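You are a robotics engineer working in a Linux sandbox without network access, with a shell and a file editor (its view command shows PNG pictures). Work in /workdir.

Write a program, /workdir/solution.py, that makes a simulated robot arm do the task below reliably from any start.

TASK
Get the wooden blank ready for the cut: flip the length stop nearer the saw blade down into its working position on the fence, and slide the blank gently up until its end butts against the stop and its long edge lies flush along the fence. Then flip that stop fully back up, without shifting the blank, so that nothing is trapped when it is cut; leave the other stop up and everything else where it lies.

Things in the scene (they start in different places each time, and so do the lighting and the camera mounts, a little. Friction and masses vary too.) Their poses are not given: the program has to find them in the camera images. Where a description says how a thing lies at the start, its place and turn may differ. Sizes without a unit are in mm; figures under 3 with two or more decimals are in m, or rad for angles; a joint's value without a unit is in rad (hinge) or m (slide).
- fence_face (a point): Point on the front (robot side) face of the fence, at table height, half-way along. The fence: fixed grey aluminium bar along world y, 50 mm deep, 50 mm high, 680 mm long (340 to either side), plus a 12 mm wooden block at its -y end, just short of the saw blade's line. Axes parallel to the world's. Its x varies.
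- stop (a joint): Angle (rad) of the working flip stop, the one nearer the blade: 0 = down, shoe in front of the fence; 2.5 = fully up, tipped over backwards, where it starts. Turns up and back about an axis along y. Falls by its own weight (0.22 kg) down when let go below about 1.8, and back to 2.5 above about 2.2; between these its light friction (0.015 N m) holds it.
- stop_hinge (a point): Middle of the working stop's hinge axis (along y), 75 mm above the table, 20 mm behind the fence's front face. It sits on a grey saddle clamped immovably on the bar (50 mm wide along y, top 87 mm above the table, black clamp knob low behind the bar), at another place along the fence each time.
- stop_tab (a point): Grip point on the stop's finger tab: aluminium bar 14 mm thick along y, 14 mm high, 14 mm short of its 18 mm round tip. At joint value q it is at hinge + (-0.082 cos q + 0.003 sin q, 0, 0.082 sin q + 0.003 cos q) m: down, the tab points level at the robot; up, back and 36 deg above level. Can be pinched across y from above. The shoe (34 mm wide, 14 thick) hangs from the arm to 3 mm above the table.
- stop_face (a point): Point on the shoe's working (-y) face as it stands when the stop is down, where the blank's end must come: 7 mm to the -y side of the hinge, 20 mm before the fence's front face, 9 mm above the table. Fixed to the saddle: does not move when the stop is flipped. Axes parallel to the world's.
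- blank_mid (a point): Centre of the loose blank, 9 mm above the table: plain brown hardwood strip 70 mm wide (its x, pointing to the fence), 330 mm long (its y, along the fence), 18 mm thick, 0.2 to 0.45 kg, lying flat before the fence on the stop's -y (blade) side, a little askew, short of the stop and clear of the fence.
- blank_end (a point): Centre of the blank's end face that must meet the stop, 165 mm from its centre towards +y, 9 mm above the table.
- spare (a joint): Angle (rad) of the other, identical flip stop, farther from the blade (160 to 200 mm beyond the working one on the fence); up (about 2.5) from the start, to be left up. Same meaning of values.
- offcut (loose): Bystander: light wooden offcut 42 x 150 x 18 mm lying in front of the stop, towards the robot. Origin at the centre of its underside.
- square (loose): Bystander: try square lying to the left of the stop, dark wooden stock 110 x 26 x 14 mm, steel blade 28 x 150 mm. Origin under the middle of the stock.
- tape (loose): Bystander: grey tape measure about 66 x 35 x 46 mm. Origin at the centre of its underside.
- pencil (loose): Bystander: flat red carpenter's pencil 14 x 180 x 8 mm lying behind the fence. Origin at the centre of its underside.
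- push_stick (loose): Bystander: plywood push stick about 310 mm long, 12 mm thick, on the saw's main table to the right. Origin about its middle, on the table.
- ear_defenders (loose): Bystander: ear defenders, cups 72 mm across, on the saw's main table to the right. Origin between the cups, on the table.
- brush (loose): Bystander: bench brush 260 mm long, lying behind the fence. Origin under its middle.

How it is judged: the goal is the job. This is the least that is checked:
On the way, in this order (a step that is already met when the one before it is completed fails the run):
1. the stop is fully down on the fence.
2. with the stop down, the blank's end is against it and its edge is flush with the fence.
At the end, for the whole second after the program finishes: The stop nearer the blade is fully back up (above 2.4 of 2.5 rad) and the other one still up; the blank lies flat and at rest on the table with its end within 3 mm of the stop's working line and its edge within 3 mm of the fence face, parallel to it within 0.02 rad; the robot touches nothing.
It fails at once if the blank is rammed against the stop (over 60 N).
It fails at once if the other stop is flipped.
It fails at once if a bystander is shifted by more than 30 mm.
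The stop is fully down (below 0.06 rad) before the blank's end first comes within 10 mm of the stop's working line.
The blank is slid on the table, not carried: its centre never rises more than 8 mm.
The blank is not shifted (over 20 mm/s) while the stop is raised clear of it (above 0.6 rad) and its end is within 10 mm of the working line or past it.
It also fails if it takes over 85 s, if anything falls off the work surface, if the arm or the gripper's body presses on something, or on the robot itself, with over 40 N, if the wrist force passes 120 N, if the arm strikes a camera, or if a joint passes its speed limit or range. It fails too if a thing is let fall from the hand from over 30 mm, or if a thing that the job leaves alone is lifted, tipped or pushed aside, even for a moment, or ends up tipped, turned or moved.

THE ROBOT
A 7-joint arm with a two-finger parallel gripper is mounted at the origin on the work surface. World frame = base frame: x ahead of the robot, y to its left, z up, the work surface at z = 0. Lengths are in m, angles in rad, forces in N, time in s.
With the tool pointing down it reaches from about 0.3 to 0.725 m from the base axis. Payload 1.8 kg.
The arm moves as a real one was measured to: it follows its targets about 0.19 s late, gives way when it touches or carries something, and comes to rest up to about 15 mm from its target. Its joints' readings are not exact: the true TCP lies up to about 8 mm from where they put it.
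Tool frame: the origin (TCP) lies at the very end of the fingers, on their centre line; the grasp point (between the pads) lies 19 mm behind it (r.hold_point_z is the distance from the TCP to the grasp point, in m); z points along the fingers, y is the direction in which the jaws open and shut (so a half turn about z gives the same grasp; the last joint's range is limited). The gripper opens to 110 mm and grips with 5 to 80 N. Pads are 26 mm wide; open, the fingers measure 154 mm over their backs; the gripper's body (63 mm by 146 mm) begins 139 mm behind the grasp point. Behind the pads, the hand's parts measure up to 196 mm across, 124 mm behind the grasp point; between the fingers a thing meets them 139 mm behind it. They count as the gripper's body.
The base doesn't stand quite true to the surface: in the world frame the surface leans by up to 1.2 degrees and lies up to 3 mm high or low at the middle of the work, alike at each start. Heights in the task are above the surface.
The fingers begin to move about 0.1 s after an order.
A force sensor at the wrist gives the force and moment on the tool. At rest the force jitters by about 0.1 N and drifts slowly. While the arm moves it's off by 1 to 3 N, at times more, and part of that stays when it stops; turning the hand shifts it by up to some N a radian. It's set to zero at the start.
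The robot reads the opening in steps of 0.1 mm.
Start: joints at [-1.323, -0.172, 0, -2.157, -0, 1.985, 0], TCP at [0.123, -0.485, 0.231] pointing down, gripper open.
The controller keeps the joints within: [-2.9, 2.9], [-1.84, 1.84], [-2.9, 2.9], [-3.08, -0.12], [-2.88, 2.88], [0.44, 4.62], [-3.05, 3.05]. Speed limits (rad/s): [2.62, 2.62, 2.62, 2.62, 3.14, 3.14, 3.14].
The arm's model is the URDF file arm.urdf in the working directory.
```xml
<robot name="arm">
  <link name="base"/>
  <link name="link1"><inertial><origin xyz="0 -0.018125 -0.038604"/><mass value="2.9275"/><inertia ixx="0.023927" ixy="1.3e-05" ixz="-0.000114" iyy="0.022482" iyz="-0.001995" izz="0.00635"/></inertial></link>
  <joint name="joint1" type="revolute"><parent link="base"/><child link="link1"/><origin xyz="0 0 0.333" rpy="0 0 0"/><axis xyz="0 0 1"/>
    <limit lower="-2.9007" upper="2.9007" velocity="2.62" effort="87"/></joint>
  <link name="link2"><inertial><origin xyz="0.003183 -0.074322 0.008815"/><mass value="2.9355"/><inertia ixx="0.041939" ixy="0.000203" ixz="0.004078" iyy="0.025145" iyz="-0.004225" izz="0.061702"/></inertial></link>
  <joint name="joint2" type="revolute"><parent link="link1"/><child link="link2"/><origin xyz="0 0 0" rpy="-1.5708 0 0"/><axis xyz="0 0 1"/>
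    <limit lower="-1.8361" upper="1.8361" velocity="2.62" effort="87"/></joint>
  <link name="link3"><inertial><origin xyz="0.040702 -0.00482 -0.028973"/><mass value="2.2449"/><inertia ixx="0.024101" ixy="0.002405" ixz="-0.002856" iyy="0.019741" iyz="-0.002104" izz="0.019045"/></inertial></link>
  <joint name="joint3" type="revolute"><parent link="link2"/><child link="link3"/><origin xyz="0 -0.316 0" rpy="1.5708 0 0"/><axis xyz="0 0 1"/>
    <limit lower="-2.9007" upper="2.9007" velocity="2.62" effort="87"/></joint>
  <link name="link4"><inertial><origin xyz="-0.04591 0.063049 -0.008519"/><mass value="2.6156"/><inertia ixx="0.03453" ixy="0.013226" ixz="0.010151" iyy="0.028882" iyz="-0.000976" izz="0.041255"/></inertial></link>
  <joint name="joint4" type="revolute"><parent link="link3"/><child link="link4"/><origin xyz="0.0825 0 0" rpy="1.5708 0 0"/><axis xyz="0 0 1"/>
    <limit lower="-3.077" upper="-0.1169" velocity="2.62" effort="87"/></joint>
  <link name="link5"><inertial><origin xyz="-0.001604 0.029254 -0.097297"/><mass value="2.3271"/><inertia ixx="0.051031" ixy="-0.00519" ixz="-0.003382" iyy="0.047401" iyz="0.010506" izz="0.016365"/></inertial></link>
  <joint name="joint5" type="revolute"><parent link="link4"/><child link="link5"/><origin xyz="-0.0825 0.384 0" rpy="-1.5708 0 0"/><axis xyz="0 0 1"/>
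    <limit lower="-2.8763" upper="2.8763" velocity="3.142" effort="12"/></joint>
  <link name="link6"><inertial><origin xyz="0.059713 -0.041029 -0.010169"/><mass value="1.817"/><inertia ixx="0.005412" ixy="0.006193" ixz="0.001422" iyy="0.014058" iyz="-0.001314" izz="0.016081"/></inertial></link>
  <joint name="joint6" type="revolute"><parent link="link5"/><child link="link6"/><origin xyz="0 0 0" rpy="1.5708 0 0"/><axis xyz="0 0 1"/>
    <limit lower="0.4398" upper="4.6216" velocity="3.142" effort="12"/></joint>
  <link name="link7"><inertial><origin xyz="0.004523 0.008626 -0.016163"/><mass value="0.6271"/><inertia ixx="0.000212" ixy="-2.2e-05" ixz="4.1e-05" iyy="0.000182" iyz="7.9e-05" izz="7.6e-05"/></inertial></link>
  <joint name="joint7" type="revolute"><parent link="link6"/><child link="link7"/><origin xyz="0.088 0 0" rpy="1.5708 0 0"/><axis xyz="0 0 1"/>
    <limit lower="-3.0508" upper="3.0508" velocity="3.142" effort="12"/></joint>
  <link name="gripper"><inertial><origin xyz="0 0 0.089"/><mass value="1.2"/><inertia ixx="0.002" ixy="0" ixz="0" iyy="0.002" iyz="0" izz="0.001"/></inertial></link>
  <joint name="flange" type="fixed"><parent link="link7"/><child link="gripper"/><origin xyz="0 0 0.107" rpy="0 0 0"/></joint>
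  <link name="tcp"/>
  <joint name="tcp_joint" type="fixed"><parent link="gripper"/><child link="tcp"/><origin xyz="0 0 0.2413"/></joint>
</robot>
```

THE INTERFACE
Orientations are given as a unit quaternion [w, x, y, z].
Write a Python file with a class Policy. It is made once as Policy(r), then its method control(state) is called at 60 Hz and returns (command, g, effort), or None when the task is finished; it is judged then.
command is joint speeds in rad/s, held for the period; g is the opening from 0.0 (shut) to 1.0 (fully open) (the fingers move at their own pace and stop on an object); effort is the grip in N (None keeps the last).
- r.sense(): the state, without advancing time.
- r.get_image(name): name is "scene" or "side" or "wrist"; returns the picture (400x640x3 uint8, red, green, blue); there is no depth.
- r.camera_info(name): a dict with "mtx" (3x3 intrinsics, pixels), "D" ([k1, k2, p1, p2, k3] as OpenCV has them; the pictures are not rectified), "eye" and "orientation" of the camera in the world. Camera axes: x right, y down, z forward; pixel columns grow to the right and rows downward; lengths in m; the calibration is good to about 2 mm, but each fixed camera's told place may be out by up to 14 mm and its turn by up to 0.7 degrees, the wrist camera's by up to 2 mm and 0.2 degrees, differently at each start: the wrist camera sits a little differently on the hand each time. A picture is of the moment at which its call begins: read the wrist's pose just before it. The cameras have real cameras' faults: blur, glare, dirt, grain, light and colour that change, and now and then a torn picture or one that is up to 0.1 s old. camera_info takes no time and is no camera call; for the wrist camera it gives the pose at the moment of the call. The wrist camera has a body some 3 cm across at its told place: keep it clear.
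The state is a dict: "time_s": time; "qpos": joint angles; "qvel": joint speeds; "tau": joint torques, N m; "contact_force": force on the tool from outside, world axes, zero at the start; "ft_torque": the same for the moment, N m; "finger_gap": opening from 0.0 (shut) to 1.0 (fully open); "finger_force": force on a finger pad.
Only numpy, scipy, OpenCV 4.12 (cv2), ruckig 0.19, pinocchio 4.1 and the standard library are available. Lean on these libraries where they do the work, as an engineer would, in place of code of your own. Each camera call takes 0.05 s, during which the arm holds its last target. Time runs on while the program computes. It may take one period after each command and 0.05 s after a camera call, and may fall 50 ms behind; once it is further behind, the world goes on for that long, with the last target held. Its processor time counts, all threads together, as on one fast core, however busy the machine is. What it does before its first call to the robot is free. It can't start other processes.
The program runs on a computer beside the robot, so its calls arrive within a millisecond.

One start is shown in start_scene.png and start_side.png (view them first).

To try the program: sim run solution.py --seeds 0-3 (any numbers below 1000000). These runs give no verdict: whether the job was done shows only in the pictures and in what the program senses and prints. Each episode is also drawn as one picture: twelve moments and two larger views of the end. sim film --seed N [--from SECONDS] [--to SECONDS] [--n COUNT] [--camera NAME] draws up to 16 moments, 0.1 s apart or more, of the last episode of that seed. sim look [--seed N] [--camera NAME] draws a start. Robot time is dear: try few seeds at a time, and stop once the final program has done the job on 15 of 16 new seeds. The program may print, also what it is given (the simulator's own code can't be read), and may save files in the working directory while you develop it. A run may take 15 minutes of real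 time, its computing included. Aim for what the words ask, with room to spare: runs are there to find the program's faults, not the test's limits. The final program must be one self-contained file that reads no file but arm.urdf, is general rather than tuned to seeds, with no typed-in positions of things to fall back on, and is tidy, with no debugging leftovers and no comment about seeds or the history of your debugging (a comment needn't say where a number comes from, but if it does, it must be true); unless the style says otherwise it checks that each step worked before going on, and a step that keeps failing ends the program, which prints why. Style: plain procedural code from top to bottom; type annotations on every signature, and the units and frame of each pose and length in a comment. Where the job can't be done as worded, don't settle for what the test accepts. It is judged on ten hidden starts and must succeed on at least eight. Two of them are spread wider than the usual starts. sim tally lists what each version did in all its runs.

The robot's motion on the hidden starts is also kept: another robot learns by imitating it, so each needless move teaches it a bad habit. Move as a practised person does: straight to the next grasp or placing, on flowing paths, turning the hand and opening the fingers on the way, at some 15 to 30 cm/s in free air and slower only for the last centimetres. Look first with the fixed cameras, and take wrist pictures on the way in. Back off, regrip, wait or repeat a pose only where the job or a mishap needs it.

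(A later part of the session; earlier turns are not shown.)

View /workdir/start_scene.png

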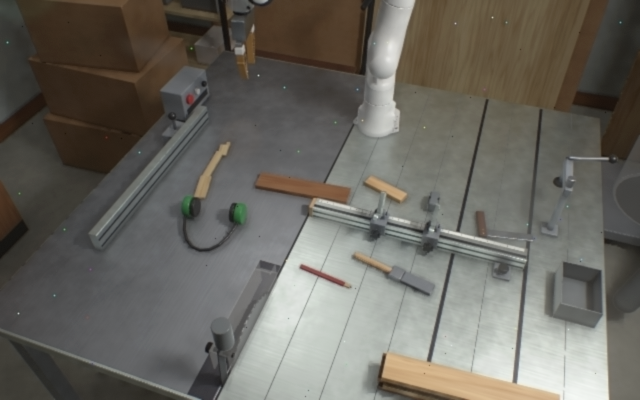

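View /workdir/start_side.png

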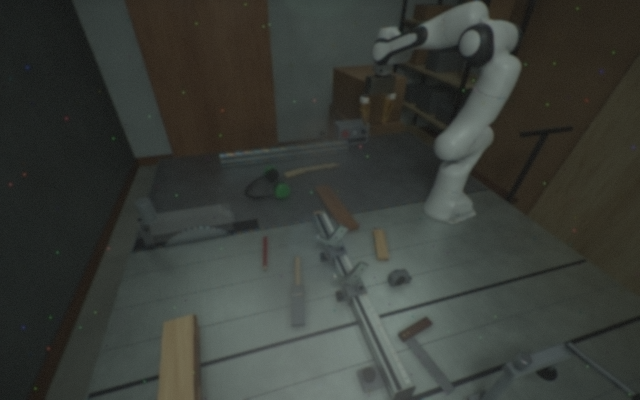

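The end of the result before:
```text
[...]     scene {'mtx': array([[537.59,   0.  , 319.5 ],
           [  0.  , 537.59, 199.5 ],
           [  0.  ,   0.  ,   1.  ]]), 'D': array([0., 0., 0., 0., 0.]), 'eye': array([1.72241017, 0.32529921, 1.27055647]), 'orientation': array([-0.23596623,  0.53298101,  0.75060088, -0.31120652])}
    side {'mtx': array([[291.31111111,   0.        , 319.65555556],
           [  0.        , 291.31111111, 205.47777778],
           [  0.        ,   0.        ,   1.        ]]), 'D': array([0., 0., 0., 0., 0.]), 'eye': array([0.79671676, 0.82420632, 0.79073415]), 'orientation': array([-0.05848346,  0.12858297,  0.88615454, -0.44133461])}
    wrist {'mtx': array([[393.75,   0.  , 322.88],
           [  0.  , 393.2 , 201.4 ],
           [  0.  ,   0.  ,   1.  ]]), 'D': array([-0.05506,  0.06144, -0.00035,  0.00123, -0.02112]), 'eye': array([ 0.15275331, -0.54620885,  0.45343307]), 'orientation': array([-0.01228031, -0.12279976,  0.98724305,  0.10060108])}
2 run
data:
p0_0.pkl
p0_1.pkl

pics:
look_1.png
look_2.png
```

```bash
cd /workdir; cat > dev/c.py <<'E'
import numpy as np, pickle, cv2, pinocchio as pin
from scipy.spatial.transform import Rotation as Rot
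np.set_printoptions(precision=4,suppress=True,linewidth=150)
M=pin.buildModelFromUrdf('/workdir/arm.urdf');D=M.createData();F=M.getFrameId('tcp')
def fk(q):
    pin.framesForwardKinematics(M,D,np.array(q,float));return D.oMf[F].translation.copy(),D.oMf[F].rotation.copy()
def Rc(ci): return Rot.from_quat(ci['orientation'],scalar_first=True).as_matrix()
def proj(ci,P):
    P=np.asarray(P,float).reshape(-1,3);pc=(P-ci['eye'])@Rc(ci)
    return cv2.projectPoints(pc,np.zeros(3),np.zeros(3),ci['mtx'],ci['D'])[0].reshape(-1,2)
def back(ci,uv,z):
    n=cv2.undistortPoints(np.array(uv,float).reshape(-1,1,2),ci['mtx'],ci['D']).reshape(-1,2)
    d=np.c_[n,np.ones(len(n))]@Rc(ci).T
    return ci['eye']+d*((z-ci['eye'][2])/d[:,2])[:,None]
E
cd dev; python3 -c "
from c import *
for i in (0,1):
    d=pickle.load(open('../data/p0_%d.pkl'%i,'rb'))
    p,R=fk(d['st']['qpos']);ci=d['wrist'][0]
    print(p,R,R.T@(ci['eye']-p),R.T@Rc(ci),sep='\n')
    cv2.imwrite('/tmp/s%d.png'%i,np.hstack([d['scene'][1],d['side'][1]])[...,::-1])
ci=d['scene'][0]
print(back(ci,[[313,213],[537,265]],.05),back(ci,[[274,181],[362,203],[358,213],[266,192]],.018),back(ci,[[378,232],[436,247]],.087))
"
```

View /tmp/s1.png

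```text
[ 0.1232 -0.4852  0.232 ]
[[ 0.2461 -0.9692  0.0004]
 [-0.9692 -0.2461 -0.002 ]
 [ 0.002   0.0001 -1.    ]]
[ 0.0668 -0.0136 -0.2213]
[[-0.0012 -0.979  -0.2036]
 [ 1.     -0.001  -0.0008]
 [ 0.0006 -0.2036  0.979 ]]
[ 0.1232 -0.4852  0.232 ]
[[ 0.2461 -0.9692  0.0004]
 [-0.9692 -0.2461 -0.002 ]
 [ 0.002   0.0001 -1.    ]]
[ 0.0668 -0.0136 -0.2213]
[[-0.0012 -0.979  -0.2036]
 [ 1.     -0.001  -0.0008]
 [ 0.0006 -0.2036  0.979 ]]
[[ 0.5485 -0.0618  0.05  ]
 [ 0.5104  0.6503  0.05  ]] [[ 0.4192 -0.2574  0.018 ]
 [ 0.4129  0.069   0.018 ]
 [ 0.4642  0.07    0.018 ]
 [ 0.482  -0.261   0.018 ]] [[0.5872 0.1663 0.087 ]
 [0.5834 0.3472 0.087 ]]
```

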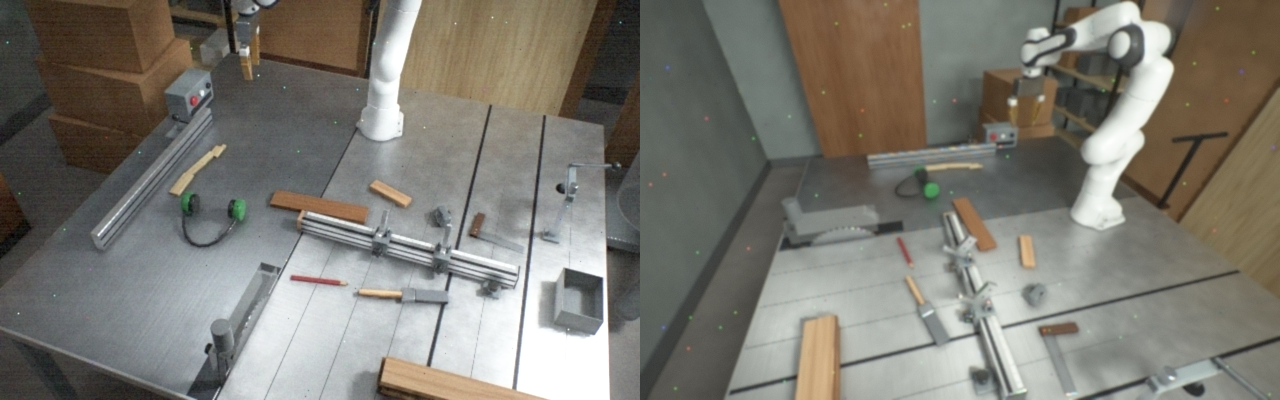

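```bash
cd /workdir; for i in $(seq 10 33); do sim look --seed $i >/dev/null; done; python3 -c "
import cv2,numpy as np
ims=[cv2.resize(cv2.imread('pics/look_%d.png'%i)[150:320,230:570],None,fx=1.4,fy=1.4) for i in range(10,34)]
cv2.imwrite('/tmp/m.png',np.vstack([np.hstack(ims[i*4:i*4+4]) for i in range(6)]))"
```

View /tmp/m.png

```text
[ WARN:0@0.192] global loadsave.cpp:275 findDecoder imread_('pics/look_27.png'): can't open/read file: check file path/integrity
Traceback (most recent call last):
  File "<string>", line 3, in <module>
    ims=[cv2.resize(cv2.imread('pics/look_%d.png'%i)[150:320,230:570],None,fx=1.4,fy=1.4) for i in range(10,34)]
                    ~~~~~~~~~~~~~~~~~~~~~~~~~~~~~~~~^^^^^^^^^^^^^^^^^
TypeError: 'NoneType' object is not subscriptable
```

```text
The path /tmp/m.png does not exist. Please provide a valid path.
```

```bash
cd /workdir; ls pics; sim look --seed 27; python3 -c "
import cv2,numpy as np,glob
fs=sorted(glob.glob('pics/look_??.png'))[:16];print(fs)
ims=[cv2.resize(cv2.imread(f)[150:320,230:570],None,fx=1.4,fy=1.4) for f in fs]
cv2.imwrite('/tmp/m.png',np.vstack([np.hstack(ims[i*4:i*4+4]) for i in range(4)]))"
```

View /tmp/m.png

```text
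look_1.png
look_10.png
look_11.png
look_12.png
look_13.png
look_14.png
look_15.png
look_16.png
look_17.png
look_18.png
look_19.png
look_2.png
look_20.png
look_21.png
look_22.png
look_23.png
look_24.png
look_25.png
look_26.png
look_3.png
look_4.png
look_5.png
look_6.png
look_7.png
look_8.png
look_9.png
picture: /workdir/pics/look_27.png
['pics/look_10.png', 'pics/look_11.png', 'pics/look_12.png', 'pics/look_13.png', 'pics/look_14.png', 'pics/look_15.png', 'pics/look_16.png', 'pics/look_17.png', 'pics/look_18.png', 'pics/look_19.png', 'pics/look_20.png', 'pics/look_21.png', 'pics/look_22.png', 'pics/look_23.png', 'pics/look_24.png', 'pics/look_25.png']
```

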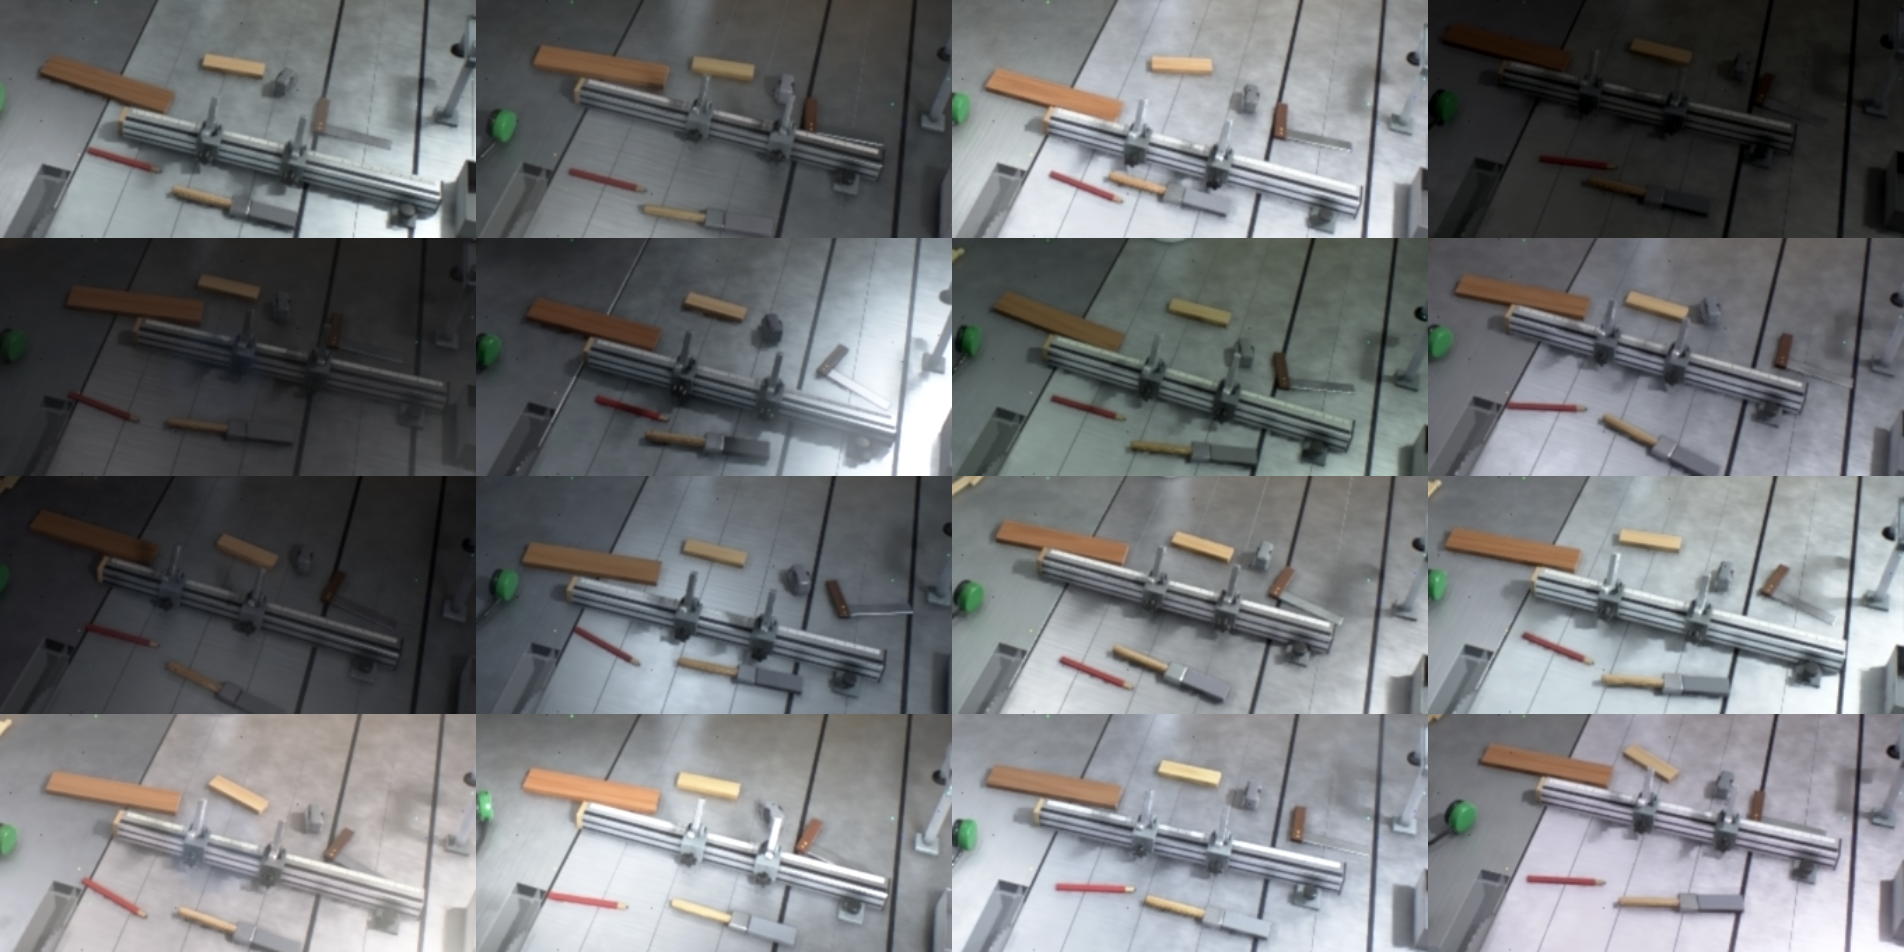

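```bash
cd /workdir; cat > dev/p1.py <<'E'
import numpy as np, pickle, pinocchio as pin
M=pin.buildModelFromUrdf('arm.urdf');D=M.createData();F=M.getFrameId('tcp')
DT=1/60
def fk(q):
    pin.framesForwardKinematics(M,D,np.array(q,float));return D.oMf[F].translation.copy(),D.oMf[F].rotation.copy()
def ik(q,p,R):
    q=q.copy()
    for _ in range(3):
        p0,R0=fk(q);e=np.r_[p-p0,pin.log3(R@R0.T)]
        J=pin.computeFrameJacobian(M,D,q,F,pin.LOCAL_WORLD_ALIGNED)
        Ji=J.T@np.linalg.inv(J@J.T+1e-5*np.eye(6))
        n=np.zeros(7);n[2]=-0.05*q[2]
        q+=Ji@e+n-Ji@(J@n)
    return q
def down(y): 
    c,s=np.cos(y),np.sin(y);return np.array([[c,s,0],[s,-c,0],[0,0,-1.]])
class Policy:
    def __init__(s,r):
        s.r=r;s.g=s.run();s.log=[];s.im=[]
    def snap(s,n):
        st=s.r.sense();ci=s.r.camera_info(n);s.im.append((n,st,ci,s.r.get_image(n)))
    def run(s):
        q=s.st['qpos'].copy();p,R=fk(q);y=np.arctan2(R[1,0],R[0,0])
        for n in ('scene','scene','scene','side'): s.snap(n)
        from scipy.interpolate import CubicSpline
        def go(pts,T,ev):
            nonlocal q
            pts=np.array(pts);d=np.r_[0,np.cumsum(np.linalg.norm(np.diff(pts[:,:3],axis=0),axis=1))];cs=CubicSpline(d/d[-1],pts)
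            N=int(T*60)
            for i in range(1,N+31):
                u=min(i/N,1);x=cs(u*u*(3-2*u));qn=ik(q,x[:3],down(x[3]));v=(qn-q)/DT;q=qn
                s.log.append((s.st,q.copy(),x))
                if i%ev==0: s.snap('wrist')
                yield v,1.0,None
        yield from go([[*p,y],[.42,-.2,.22,-.3],[.58,.17,.22,0]],3.6,20)
        yield from go([[.58,.17,.22,0],[.63,.17,.19,0]],.6,33)
        pickle.dump((s.log,s.im),open('data/p1_%d.pkl'%(abs(s.im[0][2]['eye'][0]*1e6)%100000),'wb'))
        print(s.im[0][2]['eye'])
    def control(s,st):
        s.st=st
        return next(s.g,None)
E
sim run dev/p1.py --seeds 0-3; ls data
```

```text
seed 0: ran (7.4 s)
  peaks (forces smoothed over 0.04 s; joint_speed as a share of its limit): {'wrist_N': 1.48, 'joint_speed': 0.26}
  printed:
    [1.71626716 0.34379734 1.31684327]
seed 1: ran (7.4 s)
  peaks (forces smoothed over 0.04 s; joint_speed as a share of its limit): {'wrist_N': 1.47, 'joint_speed': 0.26}
  printed:
    [1.72241017 0.32529921 1.27055647]
seed 2: ran (7.46 s, 0.06 s of it while the program computed)
  peaks (forces smoothed over 0.04 s; joint_speed as a share of its limit): {'wrist_N': 1.47, 'joint_speed': 0.26}
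  printed:
    [1.7329586  0.35667726 1.29480024]
seed 3: ran (7.4 s)
  peaks (forces smoothed over 0.04 s; joint_speed as a share of its limit): {'wrist_N': 1.48, 'joint_speed': 0.26}
  printed:
    [1.73478976 0.34302112 1.29647873]
seed 0 drawn, picture: /workdir/pics/film_6_0.png
seed 1 drawn, picture: /workdir/pics/film_6_1.png
seed 2 drawn, picture: /workdir/pics/film_6_2.png
seed 3 drawn, picture: /workdir/pics/film_6_3.png
4 run
p0_0.pkl
p0_1.pkl
p1_16267.pkl
p1_22410.pkl
p1_32958.pkl
p1_34789.pkl
```

```bash
cd /workdir/dev; python3 -c "
from c import *
import glob
fs=sorted(glob.glob('../data/p1*'))
rows=[]
for f in fs:
    log,im=pickle.load(open(f,'rb'))
    w=[i[3] for i in im if i[0]=='wrist']
    rows.append(np.hstack([w[6],w[9],w[-1]]))
cv2.imwrite('/tmp/m.png',np.vstack(rows)[...,::-1])
for st,q,x in log[::8]: print('%.2f'%st['time_s'],x,(fk(st['qpos'])[0]-x[:3])*1e3,(st['qpos']-q)*1e3,st['contact_force'].round(1))
for n,st,ci,_ in im[4::4]:
    p,R=fk(st['qpos']);print(R.T@(ci['eye']-p))
"
```

View /tmp/m.png

```text
0.00 [ 0.1232 -0.4852  0.232  -1.322 ] [-0.0462 -0.0302  0.0023] [-0.0989 -1.9661  0.0718 -2.5644 -0.1289  2.6219  0.199 ] [0. 0. 0.]
0.33 [ 0.1268 -0.4828  0.2318 -1.3083] [-3.6254 -2.3923  0.1806] [-5.5201  2.123  -2.4646  2.2721 -0.6309  1.8809  6.0884] [-0.2  0.   0.1]
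0.47 [ 0.1358 -0.4769  0.2313 -1.2744] [-11.3635  -8.0415   0.6184] [-19.8351  12.1043  -5.7093  14.0294  -1.7806   0.0869  20.3986] [-0.7 -0.6  0. ]
0.65 [ 0.1496 -0.4675  0.2307 -1.2226] [-15.4998 -14.8216   1.2477] [-32.2367  26.8491  -4.7176  31.211   -3.4476  -2.4318  34.4984] [0.1 0.  0.2]
0.78 [ 0.1675 -0.4548  0.2298 -1.1555] [-22.6745 -23.3896   1.2178] [-50.4393  44.6086  -5.862   50.0079  -5.5724  -5.3897  48.5189] [-1.  -0.4 -0.8]
0.97 [ 0.1889 -0.4391  0.2288 -1.0763] [-21.8058 -25.8897  -0.3427] [-54.5016  55.0525  -2.9449  57.5732  -8.103   -8.4608  46.8791] [-1.1  0.1 -0.7]
1.10 [ 0.2131 -0.4203  0.2277 -0.9876] [-27.5672 -31.5889  -0.148 ] [-72.7224  61.2477  -1.6203  64.1854 -10.9849 -11.4667  59.8108] [ 0.2  0.1 -0.6]
1.23 [ 0.2394 -0.3986  0.2265 -0.8927] [-35.0989 -38.5124   0.5927] [-93.8652  63.3509  -2.9651  67.6113 -14.1005 -14.3131  60.0652] [-1.3  0.   0.4]
1.42 [ 0.2673 -0.3741  0.2253 -0.7943] [-29.9221 -35.6418   0.7775] [-87.7238  54.6136   1.4657  58.9537 -17.2579 -17.0171  53.155 ] [1.2 0.5 0.1]
1.55 [ 0.2959 -0.3471  0.2242 -0.695 ] [-37.1164 -43.0903   1.3216] [-111.4127   50.7876    1.5342   56.3128  -19.6589  -19.6512   52.698 ] [-0.5 -1.5 -0.3]
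1.73 [ 0.3248 -0.3176  0.2231 -0.5975] [-30.7645 -38.7608   1.1181] [-100.0589   40.3787    3.1263   45.8538  -18.0292  -22.3145   35.923 ] [ 0.8 -1.1  0.8]
1.87 [ 0.3534 -0.2859  0.222  -0.5038] [-34.4741 -44.2653   1.2986] [-118.3127   31.9388    5.9973   38.477   -17.9369  -25.0327   34.0869] [-0.1 -0.3 -0.6]
2.00 [ 0.3813 -0.2523  0.2211 -0.4159] [-39.583  -52.1231   1.5363] [-137.8374   20.6413    4.4159   28.463   -17.0989  -27.6585   19.34  ] [-1.5 -0.   0.6]
2.18 [ 0.4079 -0.2171  0.2203 -0.3352] [-30.8227 -43.868    2.1809] [-116.0226    4.9617    8.2626   14.4839  -13.6288  -26.4341    3.1248] [ 0.4  1.3 -0.6]
2.32 [ 0.4331 -0.1805  0.2197 -0.2628] [-36.4738 -52.0134   2.9998] [-137.2457  -17.3165    9.7819   -5.9566  -11.0675  -24.9255  -19.8593] [ 0.  -0.8 -0.4]
2.50 [ 0.4565 -0.1432  0.2192 -0.1997] [-31.952  -44.0456   2.0904] [-114.7652  -38.3282   10.0508  -31.0194   -7.6924  -14.4985  -38.2842] [-1.3 -1.2 -0.3]
2.63 [ 0.4779 -0.1053  0.2188 -0.146 ] [-34.9075 -48.5457   1.0911] [-126.09    -56.6568   14.3044  -53.2734   -4.2552   -9.5627  -49.4336] [ 0.4  0.7 -1.5]
2.77 [ 0.4972 -0.0676  0.2186 -0.1019] [-36.8974 -55.5849   0.991 ] [-140.1858  -72.1562   17.5182  -71.4263   -0.2304   -5.751   -66.987 ] [-0.9 -1.  -0.6]
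2.95 [ 0.5143 -0.0305  0.2186 -0.0669] [-28.2221 -43.4529   1.3425] [-113.2466  -68.9895   22.351   -70.1531    4.0168   -1.5921  -62.0906] [-0.7  1.  -0.5]
3.08 [ 0.5292  0.0053  0.2186 -0.0405] [-28.7978 -48.8326   0.7674] [-126.376   -79.2488   28.2209  -85.4295    8.0721    4.1254  -74.9252] [-2.8 -0.4 -0.9]
3.27 [ 0.542   0.0393  0.2187 -0.0217] [-21.5318 -37.482    0.7823] [-102.7259  -71.5699   29.7488  -80.8246   11.606    11.6565  -67.3451] [-0.8 -0.1 -0.4]
3.40 [ 0.5527  0.0708  0.2189 -0.0095] [-19.9813 -37.7937   0.2084] [-105.6687  -76.0868   34.258   -90.9325   14.3957   20.5815  -72.7867] [-1.5  0.2 -0.4]
3.53 [ 0.5615  0.0992  0.2192 -0.0024] [-18.1802 -39.5621  -0.3479] [-106.5118  -80.3101   33.7081 -100.9532   16.3094   30.3922  -79.0072] [-1.5  0.5 -0.3]
3.72 [0.5684 0.1237 0.2194 0.0008] [-10.883  -25.8618  -0.4859] [-79.4352 -65.0972  30.6112 -87.2416  17.3747  40.3162 -63.341 ] [-0.3  0.8  0.4]
3.85 [0.5736 0.1437 0.2197 0.0016] [ -8.8428 -24.3643  -1.4031] [-77.6729 -63.7404  31.8705 -90.4129  17.6609  48.3811 -63.5504] [-1.3 -0.2 -0.2]
4.03 [0.5773 0.1585 0.2198 0.001 ] [ -5.0577 -13.502   -1.5089] [-55.4217 -46.9594  27.0919 -70.4958  17.3422  45.5416 -47.4567] [-0.6 -0.3 -0. ]
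4.17 [0.5794 0.1674 0.22   0.0003] [-3.3887 -8.0339 -1.6269] [-47.5675 -37.8909  27.9957 -59.4389  16.5718  43.1107 -39.8484] [-0.7  0.7 -0.3]
4.30 [0.58 0.17 0.22 0.  ] [-1.2181 -1.8793 -1.7802] [-37.4792 -25.4075  27.3061 -43.3502  15.5436  38.5428 -29.2636] [-0.7  0.3  0.1]
4.48 [0.58 0.17 0.22 0.  ] [ 1.3988  3.5092 -1.9076] [-24.2151 -12.1941  21.8218 -26.0113  14.7808  33.6911 -20.224 ] [-1.1  0.5  0.1]
4.62 [0.58 0.17 0.22 0.  ] [ 2.2747  3.2344 -1.977 ] [-22.004   -9.2927  19.001  -22.1891  14.3841  32.2636 -19.5656] [-1.1  0.1 -0.1]
4.80 [0.58 0.17 0.22 0.  ] [ 2.7243  1.9642 -1.7643] [-20.4185  -8.9912  15.3614 -21.1624  14.1696  31.3393 -19.4226] [-1.2  0.  -0.3]
4.93 [0.581  0.17   0.2194 0.    ] [ 1.7975  1.8442 -1.1028] [-19.503  -12.2302  14.7651 -23.7736  14.0278  30.7307 -18.8682] [-1.2  0.1 -0.1]
5.07 [0.5912 0.17   0.2133 0.    ] [-8.2716  1.9554  4.9381] [-15.5566 -45.5215  15.7297 -53.0755  13.6968  26.7331 -13.9979] [-1.3  0.   0.1]
5.20 [0.6071 0.17   0.2038 0.    ] [-21.2647   1.7689  13.0735] [ -9.794  -89.4133  15.5181 -93.1177  13.2474  22.5127  -6.7341] [-2.  -0.   0.2]
5.33 [0.6222 0.17   0.1947 0.    ] [-27.6984   1.2289  16.8109] [  -3.7899 -110.3558   11.3076 -114.93     12.9748   20.9287   -0.2612] [-1.4  0.2  0.5]
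5.52 [0.6299 0.17   0.1901 0.    ] [-17.6839   1.1117   8.2597] [ -0.0136 -69.4016   3.0088 -80.5754  13.1311  21.0616   2.7401] [-1.   0.  -0.5]
5.65 [0.63 0.17 0.19 0.  ] [-7.8379  1.8632 -0.4703] [  0.6982 -28.6779  -0.6837 -44.1546  13.5028  21.0616   2.5579] [-0.2  0.2 -0.1]
5.78 [0.63 0.17 0.19 0.  ] [-2.8675  2.9369 -4.1598] [  0.8999  -9.2756  -1.3588 -25.4697  13.7048  21.0632   2.4283] [-0.7 -0.  -0.6]
5.92 [0.63 0.17 0.19 0.  ] [-0.829   3.4902 -3.4369] [  1.1768  -5.8655  -1.6699 -19.2815  13.8059  21.0663   2.3644] [-1.8  0.1 -0.2]
[ 0.0668 -0.0136 -0.2213]
[ 0.0668 -0.0136 -0.2213]
[ 0.0668 -0.0136 -0.2213]
[ 0.0668 -0.0136 -0.2213]
```

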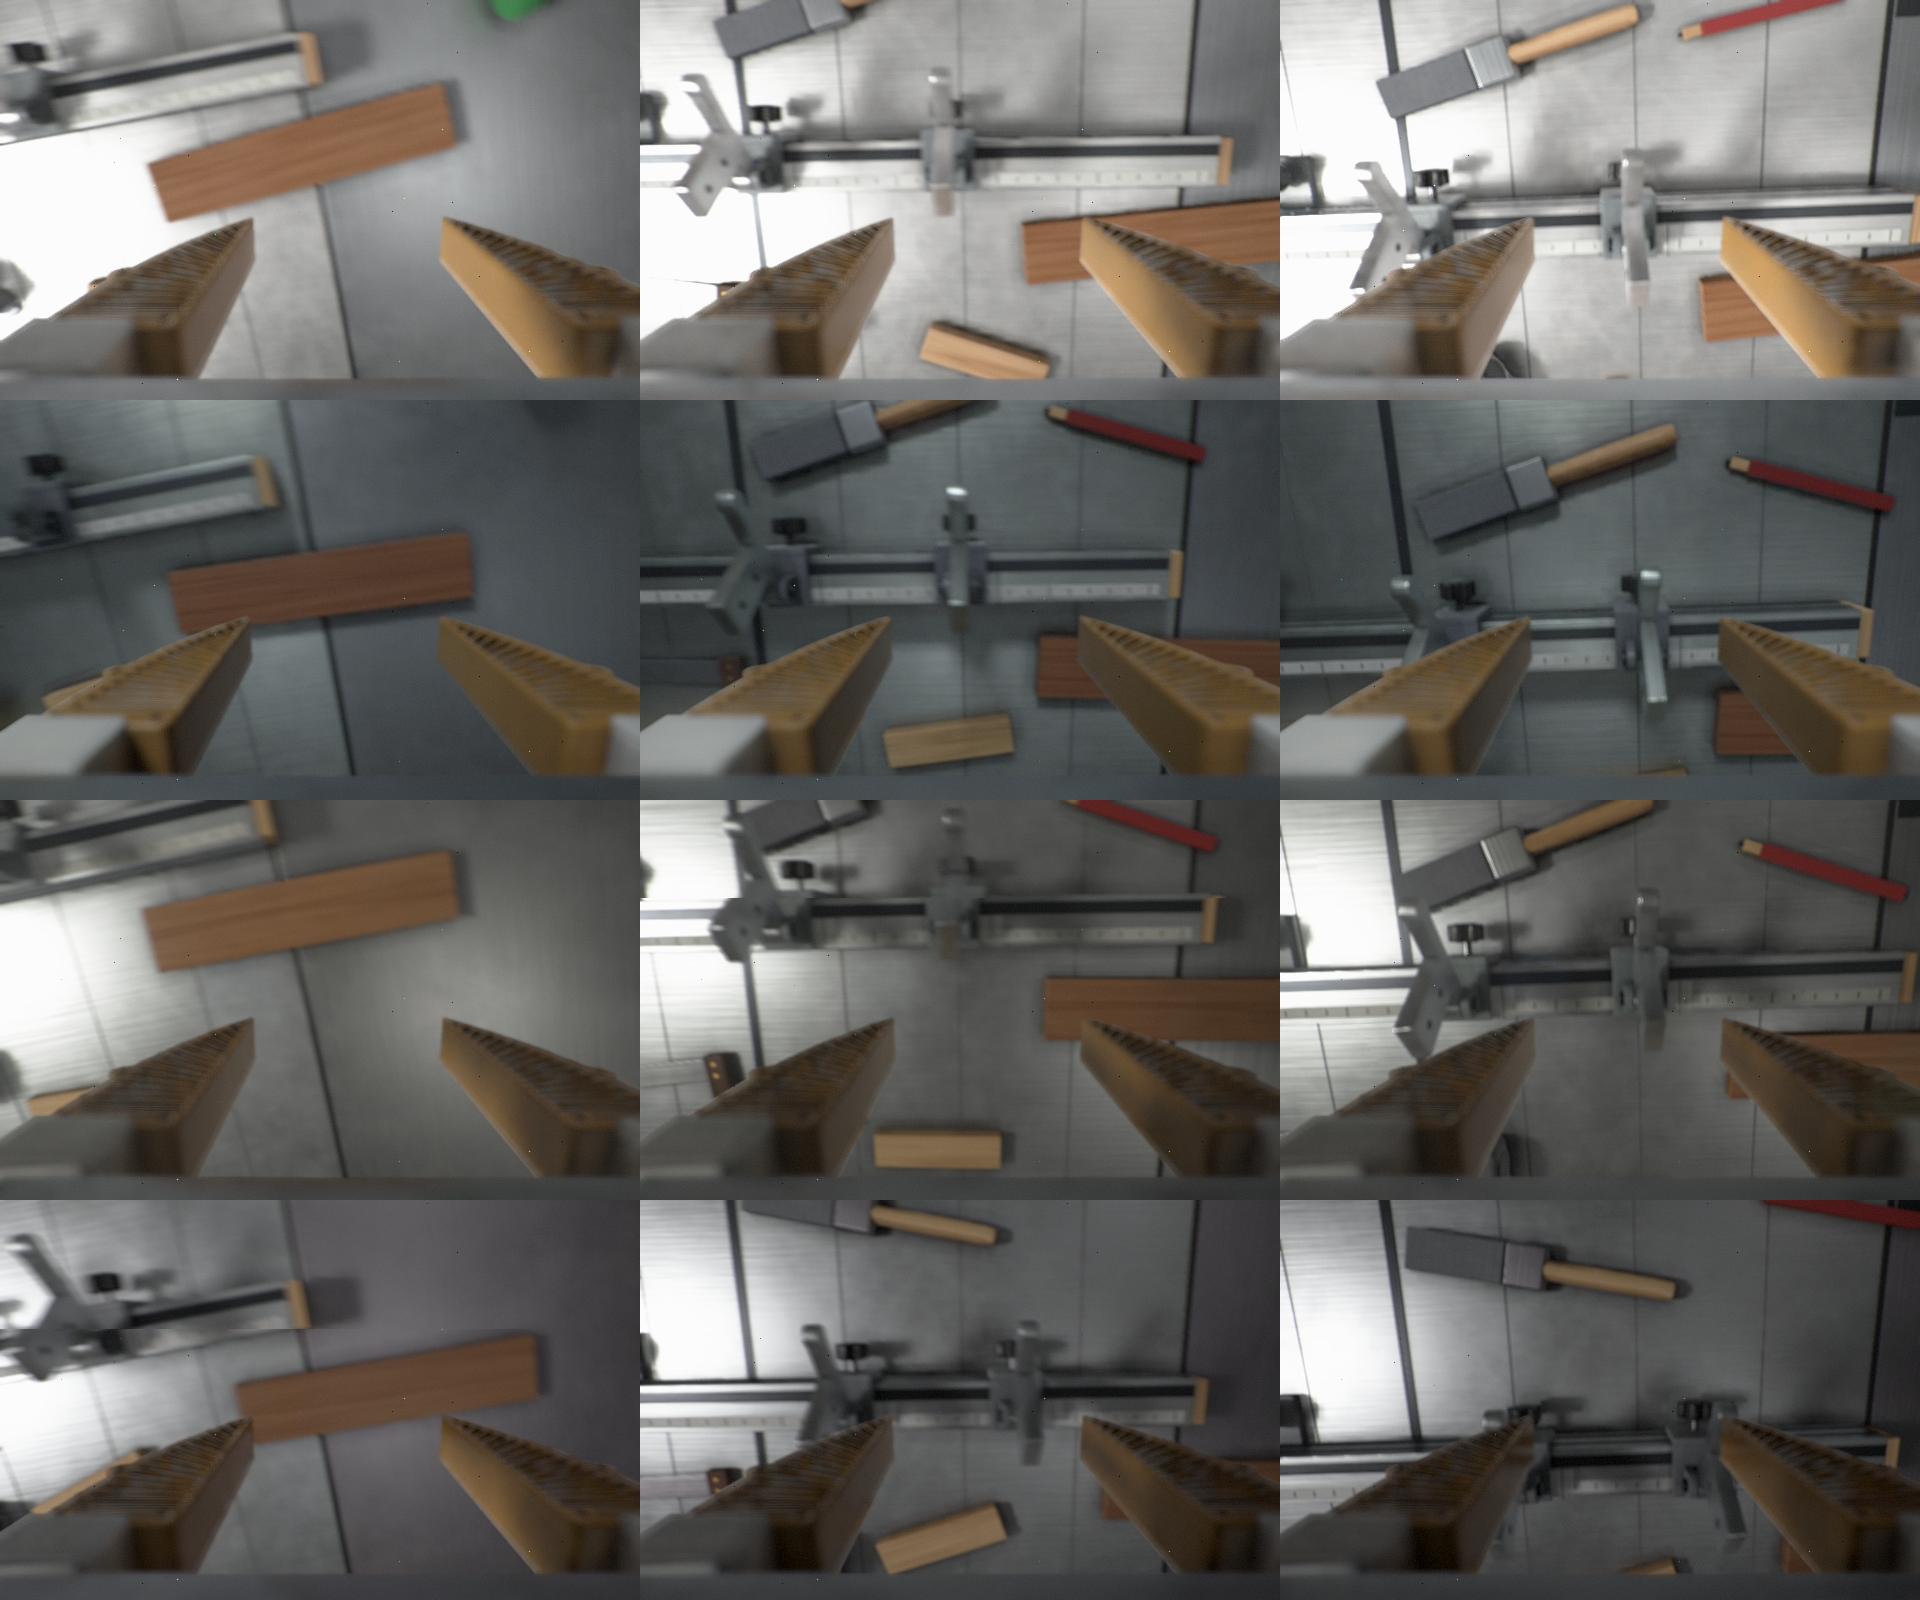

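```bash
cd /workdir/dev; cat >> c.py <<'E'
def ortho(ci,im,z,x0,x1,y0,y1,res):
    xs=np.arange(x0,x1,res);ys=np.arange(y0,y1,res)
    X,Y=np.meshgrid(xs,ys,indexing='ij');P=np.stack([X,Y,np.full_like(X,z)],-1).reshape(-1,3)
    uv=proj(ci,P).reshape(len(xs),len(ys),2).astype(np.float32)
    return cv2.remap(im,uv[...,0],uv[...,1],cv2.INTER_CUBIC)
def norm(im):
    return np.clip((im/np.percentile(im,97))**.7*255,0,255).astype(np.uint8)
E
python3 -c "
from c import *
import glob
fs=sorted(glob.glob('../data/p1*'))
rows=[];r2=[]
for f in fs:
    log,im=pickle.load(open(f,'rb'))
    rows.append(np.hstack([norm(ortho(im[k][2],im[k][3],.05,.3,.75,-.35,.7,.0012)) for k in (0,3)]))
    r2.append(np.hstack([norm(ortho(im[k][2],im[k][3],.05,.45,.70,-.08,.38,.0005)) for k in (-4,-1)]))
cv2.imwrite('/tmp/m.png',np.vstack(rows)[...,::-1])
cv2.imwrite('/tmp/m2.png',np.vstack(r2)[...,::-1])
"
```

View /tmp/m.png

View /tmp/m2.png

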